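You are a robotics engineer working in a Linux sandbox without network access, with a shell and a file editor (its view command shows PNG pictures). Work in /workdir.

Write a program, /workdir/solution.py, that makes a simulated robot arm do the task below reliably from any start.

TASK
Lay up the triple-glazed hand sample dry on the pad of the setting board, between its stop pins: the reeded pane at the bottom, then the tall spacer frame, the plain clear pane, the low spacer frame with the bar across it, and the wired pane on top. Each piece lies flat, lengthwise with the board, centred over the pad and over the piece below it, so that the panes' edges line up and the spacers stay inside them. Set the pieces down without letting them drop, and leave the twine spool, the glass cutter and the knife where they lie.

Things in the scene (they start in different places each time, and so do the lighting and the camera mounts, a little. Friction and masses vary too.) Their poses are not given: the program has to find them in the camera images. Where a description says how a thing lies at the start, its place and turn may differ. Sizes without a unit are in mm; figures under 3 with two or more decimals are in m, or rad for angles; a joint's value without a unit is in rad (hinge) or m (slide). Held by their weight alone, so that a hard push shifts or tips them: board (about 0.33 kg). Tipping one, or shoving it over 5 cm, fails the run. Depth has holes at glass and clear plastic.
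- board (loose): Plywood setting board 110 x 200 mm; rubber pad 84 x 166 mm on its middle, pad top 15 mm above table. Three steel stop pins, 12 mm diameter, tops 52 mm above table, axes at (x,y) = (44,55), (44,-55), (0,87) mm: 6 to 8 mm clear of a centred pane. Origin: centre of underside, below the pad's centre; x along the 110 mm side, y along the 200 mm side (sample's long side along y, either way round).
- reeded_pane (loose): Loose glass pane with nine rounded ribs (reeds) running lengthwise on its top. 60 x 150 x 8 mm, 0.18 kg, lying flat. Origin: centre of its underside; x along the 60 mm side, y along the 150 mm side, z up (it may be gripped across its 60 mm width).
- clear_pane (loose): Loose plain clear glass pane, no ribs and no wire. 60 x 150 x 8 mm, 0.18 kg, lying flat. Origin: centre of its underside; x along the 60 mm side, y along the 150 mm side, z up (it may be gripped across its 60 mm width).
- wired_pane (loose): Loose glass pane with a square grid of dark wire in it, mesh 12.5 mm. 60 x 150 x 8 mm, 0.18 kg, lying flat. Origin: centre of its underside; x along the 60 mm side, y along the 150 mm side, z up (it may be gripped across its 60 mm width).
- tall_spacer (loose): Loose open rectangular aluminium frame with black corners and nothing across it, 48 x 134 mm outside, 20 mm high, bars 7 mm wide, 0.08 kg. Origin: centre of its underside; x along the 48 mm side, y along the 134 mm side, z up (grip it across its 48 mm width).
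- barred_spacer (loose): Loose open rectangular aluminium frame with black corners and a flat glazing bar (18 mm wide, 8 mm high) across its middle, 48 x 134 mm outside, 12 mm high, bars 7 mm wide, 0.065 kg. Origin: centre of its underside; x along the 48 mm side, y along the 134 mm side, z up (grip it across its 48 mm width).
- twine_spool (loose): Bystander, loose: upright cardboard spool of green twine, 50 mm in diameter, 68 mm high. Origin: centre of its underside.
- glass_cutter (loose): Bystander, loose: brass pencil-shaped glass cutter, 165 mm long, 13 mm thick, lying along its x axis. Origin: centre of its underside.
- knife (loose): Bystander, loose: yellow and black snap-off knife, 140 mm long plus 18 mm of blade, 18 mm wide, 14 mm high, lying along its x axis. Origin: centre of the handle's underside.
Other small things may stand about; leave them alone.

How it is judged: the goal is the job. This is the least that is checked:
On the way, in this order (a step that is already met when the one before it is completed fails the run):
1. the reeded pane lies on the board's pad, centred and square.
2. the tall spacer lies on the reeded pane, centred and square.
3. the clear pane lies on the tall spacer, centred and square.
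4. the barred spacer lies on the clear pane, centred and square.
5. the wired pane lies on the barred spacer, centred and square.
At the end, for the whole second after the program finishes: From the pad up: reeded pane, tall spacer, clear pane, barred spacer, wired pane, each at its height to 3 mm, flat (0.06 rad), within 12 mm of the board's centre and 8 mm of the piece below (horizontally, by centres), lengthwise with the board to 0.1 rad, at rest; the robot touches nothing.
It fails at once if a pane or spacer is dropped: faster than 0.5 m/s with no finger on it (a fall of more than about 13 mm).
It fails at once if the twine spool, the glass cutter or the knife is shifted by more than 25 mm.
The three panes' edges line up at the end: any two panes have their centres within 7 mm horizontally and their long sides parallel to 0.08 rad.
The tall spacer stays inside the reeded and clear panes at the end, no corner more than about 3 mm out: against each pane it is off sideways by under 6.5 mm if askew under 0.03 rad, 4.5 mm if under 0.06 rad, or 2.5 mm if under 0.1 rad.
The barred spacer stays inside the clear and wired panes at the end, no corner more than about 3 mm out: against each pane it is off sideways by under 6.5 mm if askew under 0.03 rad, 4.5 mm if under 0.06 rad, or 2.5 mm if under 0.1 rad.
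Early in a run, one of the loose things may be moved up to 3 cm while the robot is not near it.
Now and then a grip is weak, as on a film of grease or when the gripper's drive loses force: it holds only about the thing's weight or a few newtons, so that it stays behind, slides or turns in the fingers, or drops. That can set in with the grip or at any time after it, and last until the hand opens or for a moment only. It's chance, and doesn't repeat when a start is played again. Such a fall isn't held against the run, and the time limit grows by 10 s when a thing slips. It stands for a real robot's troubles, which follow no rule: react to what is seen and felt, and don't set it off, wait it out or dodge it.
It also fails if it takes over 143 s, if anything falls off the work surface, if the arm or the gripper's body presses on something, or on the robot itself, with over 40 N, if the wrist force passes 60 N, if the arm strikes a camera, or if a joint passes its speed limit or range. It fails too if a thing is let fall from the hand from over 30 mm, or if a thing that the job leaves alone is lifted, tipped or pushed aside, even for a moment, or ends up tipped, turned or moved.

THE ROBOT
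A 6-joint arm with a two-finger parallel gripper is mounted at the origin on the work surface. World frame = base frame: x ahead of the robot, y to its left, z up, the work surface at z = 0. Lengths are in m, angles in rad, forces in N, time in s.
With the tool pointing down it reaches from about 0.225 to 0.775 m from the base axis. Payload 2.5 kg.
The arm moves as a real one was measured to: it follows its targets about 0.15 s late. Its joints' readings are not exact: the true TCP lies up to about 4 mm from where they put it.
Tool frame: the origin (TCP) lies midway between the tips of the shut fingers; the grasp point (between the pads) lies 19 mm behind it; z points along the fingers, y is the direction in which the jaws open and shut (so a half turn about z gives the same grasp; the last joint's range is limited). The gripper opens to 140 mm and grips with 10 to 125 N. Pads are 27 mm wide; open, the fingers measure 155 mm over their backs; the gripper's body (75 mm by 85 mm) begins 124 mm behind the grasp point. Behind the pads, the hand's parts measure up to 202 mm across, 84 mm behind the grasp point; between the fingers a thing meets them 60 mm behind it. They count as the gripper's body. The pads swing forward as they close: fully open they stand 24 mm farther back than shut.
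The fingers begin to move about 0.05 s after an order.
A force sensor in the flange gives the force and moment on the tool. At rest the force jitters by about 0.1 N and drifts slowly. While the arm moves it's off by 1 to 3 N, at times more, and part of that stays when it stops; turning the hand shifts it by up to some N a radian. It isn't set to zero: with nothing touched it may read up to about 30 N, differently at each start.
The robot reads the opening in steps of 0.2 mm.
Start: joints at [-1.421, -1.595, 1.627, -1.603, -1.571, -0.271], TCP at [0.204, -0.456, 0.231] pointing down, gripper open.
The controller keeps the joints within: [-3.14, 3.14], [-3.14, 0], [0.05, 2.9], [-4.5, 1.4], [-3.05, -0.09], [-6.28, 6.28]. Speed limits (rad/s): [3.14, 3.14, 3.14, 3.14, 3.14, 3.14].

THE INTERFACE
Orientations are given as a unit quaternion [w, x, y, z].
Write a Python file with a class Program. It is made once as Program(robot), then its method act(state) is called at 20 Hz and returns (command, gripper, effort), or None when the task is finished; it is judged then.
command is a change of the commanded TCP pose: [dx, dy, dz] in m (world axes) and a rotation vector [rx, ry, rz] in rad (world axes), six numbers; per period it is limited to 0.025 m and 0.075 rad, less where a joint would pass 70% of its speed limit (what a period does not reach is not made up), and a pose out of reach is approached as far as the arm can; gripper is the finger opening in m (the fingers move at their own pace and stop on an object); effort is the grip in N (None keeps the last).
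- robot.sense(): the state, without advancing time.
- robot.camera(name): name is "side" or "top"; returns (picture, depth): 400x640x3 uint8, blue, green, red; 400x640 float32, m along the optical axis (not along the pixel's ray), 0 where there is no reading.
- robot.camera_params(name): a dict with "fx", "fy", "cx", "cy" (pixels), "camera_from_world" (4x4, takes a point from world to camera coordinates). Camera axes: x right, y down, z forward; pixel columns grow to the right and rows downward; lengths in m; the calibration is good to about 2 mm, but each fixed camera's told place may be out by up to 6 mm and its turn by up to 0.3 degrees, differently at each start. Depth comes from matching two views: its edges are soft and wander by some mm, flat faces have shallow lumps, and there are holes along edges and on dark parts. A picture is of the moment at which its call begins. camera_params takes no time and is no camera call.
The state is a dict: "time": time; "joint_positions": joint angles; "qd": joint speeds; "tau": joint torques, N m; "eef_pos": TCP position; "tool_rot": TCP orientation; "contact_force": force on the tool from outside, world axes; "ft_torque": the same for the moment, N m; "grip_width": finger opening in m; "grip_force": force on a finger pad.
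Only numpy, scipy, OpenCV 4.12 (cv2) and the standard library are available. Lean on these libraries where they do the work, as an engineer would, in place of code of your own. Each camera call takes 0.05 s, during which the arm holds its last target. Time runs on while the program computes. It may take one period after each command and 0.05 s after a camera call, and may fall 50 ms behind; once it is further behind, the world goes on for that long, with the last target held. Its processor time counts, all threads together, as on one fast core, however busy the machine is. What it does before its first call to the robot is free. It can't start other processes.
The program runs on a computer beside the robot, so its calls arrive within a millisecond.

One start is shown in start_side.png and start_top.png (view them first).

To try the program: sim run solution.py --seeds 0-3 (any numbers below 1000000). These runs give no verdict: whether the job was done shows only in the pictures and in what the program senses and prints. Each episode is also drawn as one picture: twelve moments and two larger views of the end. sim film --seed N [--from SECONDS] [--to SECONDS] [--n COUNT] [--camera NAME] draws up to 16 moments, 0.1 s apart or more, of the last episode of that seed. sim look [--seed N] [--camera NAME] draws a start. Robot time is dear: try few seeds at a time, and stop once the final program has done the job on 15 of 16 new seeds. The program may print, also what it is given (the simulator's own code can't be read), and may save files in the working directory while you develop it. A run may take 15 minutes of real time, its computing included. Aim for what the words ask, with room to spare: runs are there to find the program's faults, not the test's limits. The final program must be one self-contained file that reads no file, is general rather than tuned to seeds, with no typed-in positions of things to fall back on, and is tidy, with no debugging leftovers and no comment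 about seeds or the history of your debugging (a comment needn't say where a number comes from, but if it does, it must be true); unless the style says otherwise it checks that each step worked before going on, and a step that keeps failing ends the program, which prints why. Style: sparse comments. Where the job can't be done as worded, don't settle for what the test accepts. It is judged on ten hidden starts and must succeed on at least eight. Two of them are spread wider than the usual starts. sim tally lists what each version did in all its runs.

View /workdir/start_side.png

View /workdir/start_top.png

```bash
cd /workdir; ls -la; sim --help; sim run --help; sim look --help; sim film --help; nproc; python3 -c "import cv2,scipy;print(cv2.__version__,scipy.__version__)"
```

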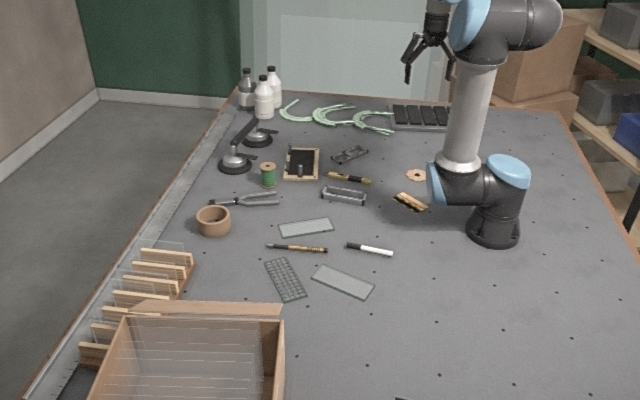

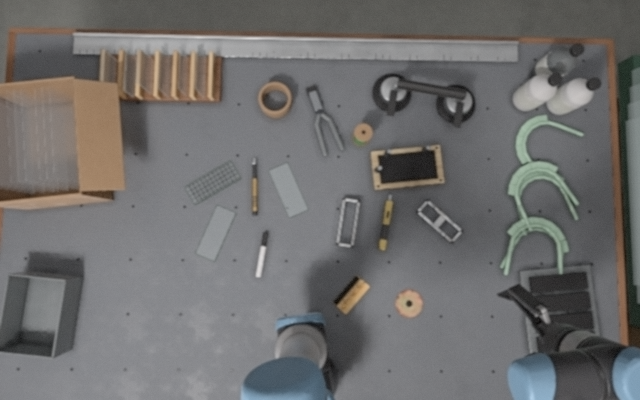

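```text
total 664
drwxr-xr-x  3 agent agent   4096 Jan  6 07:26 .
drwxr-xr-x 23 root  root    4096 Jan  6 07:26 ..
drwxr-xr-x  2 agent agent   4096 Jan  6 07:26 pics
-rw-r--r--  1 agent agent 348543 Jan  1  1970 start_side.png
-rw-r--r--  1 agent agent 311563 Jan  1  1970 start_top.png
usage: sim [-h] {run,look,film,tally} ...

positional arguments:
  {run,look,film,tally}

options:
  -h, --help            show this help message and exit
usage: sim run [-h] [--seeds SEEDS] [--film] program

positional arguments:
  program

options:
  -h, --help     show this help message and exit
  --seeds SEEDS
  --film
usage: sim look [-h] [--seed SEED] [--camera CAMERA]

options:
  -h, --help       show this help message and exit
  --seed SEED
  --camera CAMERA
usage: sim film [-h] [--seed SEED] [--from START] [--to STOP] [--n N]
                [--camera CAMERA]

options:
  -h, --help       show this help message and exit
  --seed SEED
  --from START
  --to STOP
  --n N
  --camera CAMERA
4
4.12.0 1.16.1
```

```bash
cd /workdir; mkdir -p data; cat > cap.py <<'E'
import numpy as np, pickle, time, os
class Program:
    def __init__(s, robot):
        s.r=robot
    def act(s, st):
        d={'state':st}
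        for c in ('top','side'):
            d[c]=[s.r.camera(c) for _ in range(6)]
            d[c+'_p']=s.r.camera_params(c)
        print(st); print(d['top_p'],d['side_p'])
        n=len(os.listdir('data'))
        pickle.dump(d,open('data/c%d_%d.pkl'%(n,int(abs(d['top_p']['camera_from_world'][0][3])*1e6)),'wb'))
        return None
E
sim run cap.py --seeds 0-3; ls data pics; sim look --seed 5; sim tally
```

```text
seed 0: ran (1.9 s)
  peaks (forces smoothed over 0.04 s; joint_speed as a share of its limit): {'wrist_N': 0.03, 'joint_speed': 0.0}
  printed:
    {'time': 0.0, 'joint_positions': array([-1.421328, -1.594512,  1.627248, -1.603488, -1.5708  , -0.271368]), 'qd': array([ 0.00083426, -0.00061702, -0.00186621, -0.00091355, -0.00128878,
           -0.00026362]), 'tau': array([ 1.42345860e-02, -2.25043271e+01, -2.37049145e+01, -2.65104990e+00,
            2.35597218e-03,  5.87945575e-03]), 'eef_pos': array([ 0.20423529, -0.45637171,  0.23117984]), 'tool_rot': array([-1.53802381e-05,  8.39203179e-01, -5.43818007e-01, -1.60635479e-05]), 'contact_force': array([  9.01641457,  16.86156383, -28.21326535]), 'ft_torque': array([ 0.53946368, -0.03547518,  0.15191456]), 'grip_force': 0.0, 'grip_width': 0.139896}
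    {'fx': 422.3757468249376, 'fy': 422.3757468249376, 'cx': 320.92729606826185, 'cy': 199.5559658735978, 'camera_from_world': array([[-0.00734493, -0.99997097,  0.00202612, -0.01701708],
           [-0.99527852,  0.00711433, -0.09679903,  0.50659773],
           [ 0.09678181, -0.00272754, -0.99530189,  1.12756184],
           [ 0.        ,  0.        ,  0.        ,  1.        ]])} {'fx': 519.6926931160845, 'fy': 519.6926931160845, 'cx': 319.2339153864801, 'cy': 199.4484033300547, 'camera_from_world': array([[-0.99116999, -0.13152776,  0.01680768,  0.49825104],
           [-0.0873788 ,  0.55254938, -0.82888728,  0.08091608],
           [ 0.09973462, -0.82303684, -0.5591631 ,  1.45659255],
           [ 0.        ,  0.        ,  0.        ,  1.        ]])}
seed 1: ran (1.9 s)
  peaks (forces smoothed over 0.04 s; joint_speed as a share of its limit): {'wrist_N': 0.03, 'joint_speed': 0.0}
  printed:
    {'time': 0.0, 'joint_positions': array([-1.421292, -1.594488,  1.6272  , -1.603524, -1.570788, -0.271284]), 'qd': array([-0.00048007,  0.00030949, -0.00158589, -0.00020163,  0.00236858,
            0.00139476]), 'tau': array([ 1.74248671e-02, -2.25236187e+01, -2.36976332e+01, -2.64886510e+00,
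            1.86129348e-02,  1.36947720e-02]), 'eef_pos': array([ 0.20426044, -0.45639454,  0.23119548]), 'tool_rot': array([ 3.10888299e-06,  8.39190127e-01, -5.43838147e-01,  8.31150194e-06]), 'contact_force': array([  2.38167352, -16.40828773,  -7.28417468]), 'ft_torque': array([0.0429443 , 0.00598891, 0.01102996]), 'grip_force': 0.0, 'grip_width': 0.139896}
    {'fx': 422.3757468249376, 'fy': 422.3757468249376, 'cx': 320.92729606826185, 'cy': 199.5559658735978, 'camera_from_world': array([[-2.00890656e-02, -9.99794036e-01, -2.88346622e-03,
             4.04956099e-03],
           [-9.94133455e-01,  2.02817342e-02, -1.06241825e-01,
             5.02056844e-01],
           [ 1.06278424e-01,  7.32251249e-04, -9.94336140e-01,
             1.14553350e+00],
           [ 0.00000000e+00,  0.00000000e+00,  0.00000000e+00,
             1.00000000e+00]])} {'fx': 519.6926931160845, 'fy': 519.6926931160845, 'cx': 319.2339153864801, 'cy': 199.4484033300547, 'camera_from_world': array([[-0.99433427, -0.10471026, -0.01830605,  0.49866206],
           [-0.04399218,  0.56213611, -0.82587389,  0.05499586],
           [ 0.09676796, -0.82038939, -0.56355764,  1.47817863],
           [ 0.        ,  0.        ,  0.        ,  1.        ]])}
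seed 2: ran (1.9 s)
  peaks (forces smoothed over 0.04 s; joint_speed as a share of its limit): {'wrist_N': 0.03, 'joint_speed': 0.0}
  printed:
    {'time': 0.0, 'joint_positions': array([-1.421256, -1.594488,  1.627224, -1.603488, -1.570824, -0.27126 ]), 'qd': array([-0.00071708, -0.00087716,  0.00124576,  0.00056323,  0.00144764,
           -0.00166116]), 'tau': array([ 1.42874363e-02, -2.25365868e+01, -2.37054894e+01, -2.65134318e+00,
            3.69088690e-03, -1.06025492e-02]), 'eef_pos': array([ 0.20426151, -0.45636832,  0.23118008]), 'tool_rot': array([-7.42531460e-06,  8.39193390e-01, -5.43833112e-01, -2.50505980e-05]), 'contact_force': array([ -0.67831796,  -5.97824537, -24.30065948]), 'ft_torque': array([ 0.15974877, -0.36018341,  0.08512862]), 'grip_force': 0.0, 'grip_width': 0.139896}
    {'fx': 422.3757468249376, 'fy': 422.3757468249376, 'cx': 320.92729606826185, 'cy': 199.5559658735978, 'camera_from_world': array([[ 0.01455774, -0.99955071,  0.0262003 , -0.02706327],
           [-0.99470107, -0.01714422, -0.1013699 ,  0.5083986 ],
           [ 0.10177354, -0.02458575, -0.99450374,  1.15179104],
           [ 0.        ,  0.        ,  0.        ,  1.        ]])} {'fx': 519.6926931160845, 'fy': 519.6926931160845, 'cx': 319.2339153864801, 'cy': 199.4484033300547, 'camera_from_world': array([[-0.99063301, -0.13652474,  0.00269007,  0.51475644],
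           [-0.07969396,  0.5620435 , -0.82325936,  0.0808762 ],
           [ 0.11088333, -0.81576228, -0.56765904,  1.48706575],
           [ 0.        ,  0.        ,  0.        ,  1.        ]])}
seed 3: ran (1.9 s)
  peaks (forces smoothed over 0.04 s; joint_speed as a share of its limit): {'wrist_N': 0.03, 'joint_speed': 0.0}
  printed:
    {'time': 0.0, 'joint_positions': array([-1.42128 , -1.594488,  1.6272  , -1.6035  , -1.570752, -0.271296]), 'qd': array([-1.03008584e-03,  9.24076556e-04,  2.45120588e-04,  9.41564425e-04,
           -7.94790314e-05, -1.21482805e-03]), 'tau': array([ 1.97424942e-03, -2.25583744e+01, -2.37088038e+01, -2.63483812e+00,
            1.06331713e-02, -2.11496634e-03]), 'eef_pos': array([ 0.20427693, -0.45638208,  0.23119308]), 'tool_rot': array([-1.78068338e-05,  8.39196653e-01, -5.43828077e-01,  1.38371506e-05]), 'contact_force': array([8.06019626, 0.20411876, 1.21471212]), 'ft_torque': array([-0.01252648, -0.10423107,  0.06954466]), 'grip_force': 0.0, 'grip_width': 0.139896}
    {'fx': 422.3757468249376, 'fy': 422.3757468249376, 'cx': 320.92729606826185, 'cy': 199.5559658735978, 'camera_from_world': array([[ 0.02337838, -0.9996909 , -0.00845888, -0.00607049],
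           [-0.99716672, -0.02271255, -0.07171245,  0.48656866],
           [ 0.07149816,  0.01011143, -0.99738948,  1.16682054],
           [ 0.        ,  0.        ,  0.        ,  1.        ]])} {'fx': 519.6926931160845, 'fy': 519.6926931160845, 'cx': 319.2339153864801, 'cy': 199.4484033300547, 'camera_from_world': array([[-0.99190987, -0.12669642,  0.00792652,  0.48310502],
           [-0.07497211,  0.53428224, -0.84197487,  0.09651814],
           [ 0.1024402 , -0.83575745, -0.53945852,  1.47634656],
           [ 0.        ,  0.        ,  0.        ,  1.        ]])}
4 run
data:
c0_4049.pkl
c1_27063.pkl
c2_6070.pkl
c3_17017.pkl

pics:
picture: /workdir/pics/look_1.png
version 1, cap.py: 4 runs, on seeds 0-3; peak wrist force 0 N, highest fall 0 mm, largest shift of a thing to be left alone 0 mm
The program as it stands hasn't run.
```

```bash
cd /workdir; cat > viz.py <<'E'
import numpy as np,cv2,pickle,glob,sys
def ortho(img,p,z,x0=.15,x1=.85,y0=-.5,y1=.5,res=.0007,interp=cv2.INTER_CUBIC):
    X,Y=np.meshgrid(np.arange(x1,x0,-res),np.arange(y1,y0,-res),indexing='ij')
    P=np.stack([X,Y,X*0+z,X*0+1],-1)@p['camera_from_world'].T
    u=(P[...,0]/P[...,2]*p['fx']+p['cx']).astype('f4');v=(P[...,1]/P[...,2]*p['fy']+p['cy']).astype('f4')
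    return cv2.remap(img,u,v,interp)
def height(d,p):
    v,u=np.mgrid[:400,:640]
    P=np.stack([(u-p['cx'])/p['fx']*d,(v-p['cy'])/p['fy']*d,d,d*0+1],-1)@np.linalg.inv(p['camera_from_world']).T
    return np.where(d>0,P[...,2],np.nan)
if __name__=='__main__':
  for i,f in enumerate(sorted(glob.glob('data/c*.pkl'))):
    d=pickle.load(open(f,'rb'))
    for c in('top','side'):
        im=np.mean([a[0] for a in d[c]],0).astype('u1')
        print(np.std([a[0] for a in d[c]],0).mean(),np.linalg.inv(d[c+'_p']['camera_from_world'])[:3,3])
        cv2.imwrite(f'pics/o{i}_{c}.png',ortho(im,d[c+'_p'],.008))
        h=height(d[c][0][1],d[c+'_p'])
        hc=cv2.applyColorMap(np.clip(np.nan_to_num(h+.01)/.04*255,0,255).astype('u1'),cv2.COLORMAP_JET);hc[np.isnan(h)]=0
        cv2.imwrite(f'pics/h{i}_{c}.png',ortho(hc,d[c+'_p'],.008,interp=cv2.INTER_NEAREST))
E
python3 viz.py; python3 -c "import cv2;print(cv2.imread('pics/look_1.png').shape)"
```

View /workdir/pics/o3_top.png

View /workdir/pics/o3_side.png

View /workdir/pics/h3_top.png

View /workdir/pics/look_1.png

```text
1.3614244423287647 [ 0.37744736 -0.00697267  1.19239648]
1.9876311143281085 [0.35521583 1.23398194 0.88758703]
1.3168675643800978 [0.38887676 0.00998263 1.19770588]
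1.6858663059222643 [0.35148927 1.23791319 0.90934368]
1.3463367726418973 [ 0.40190647 -0.00681562  1.19861621]
1.7464366342912057 [0.33519557 1.24350738 0.87386423]
1.3421120468109207 [ 0.39495338 -0.01754522  1.17133708]
1.7158654347228994 [0.35564913 1.21965304 0.87316868]
(400, 640, 3)
```

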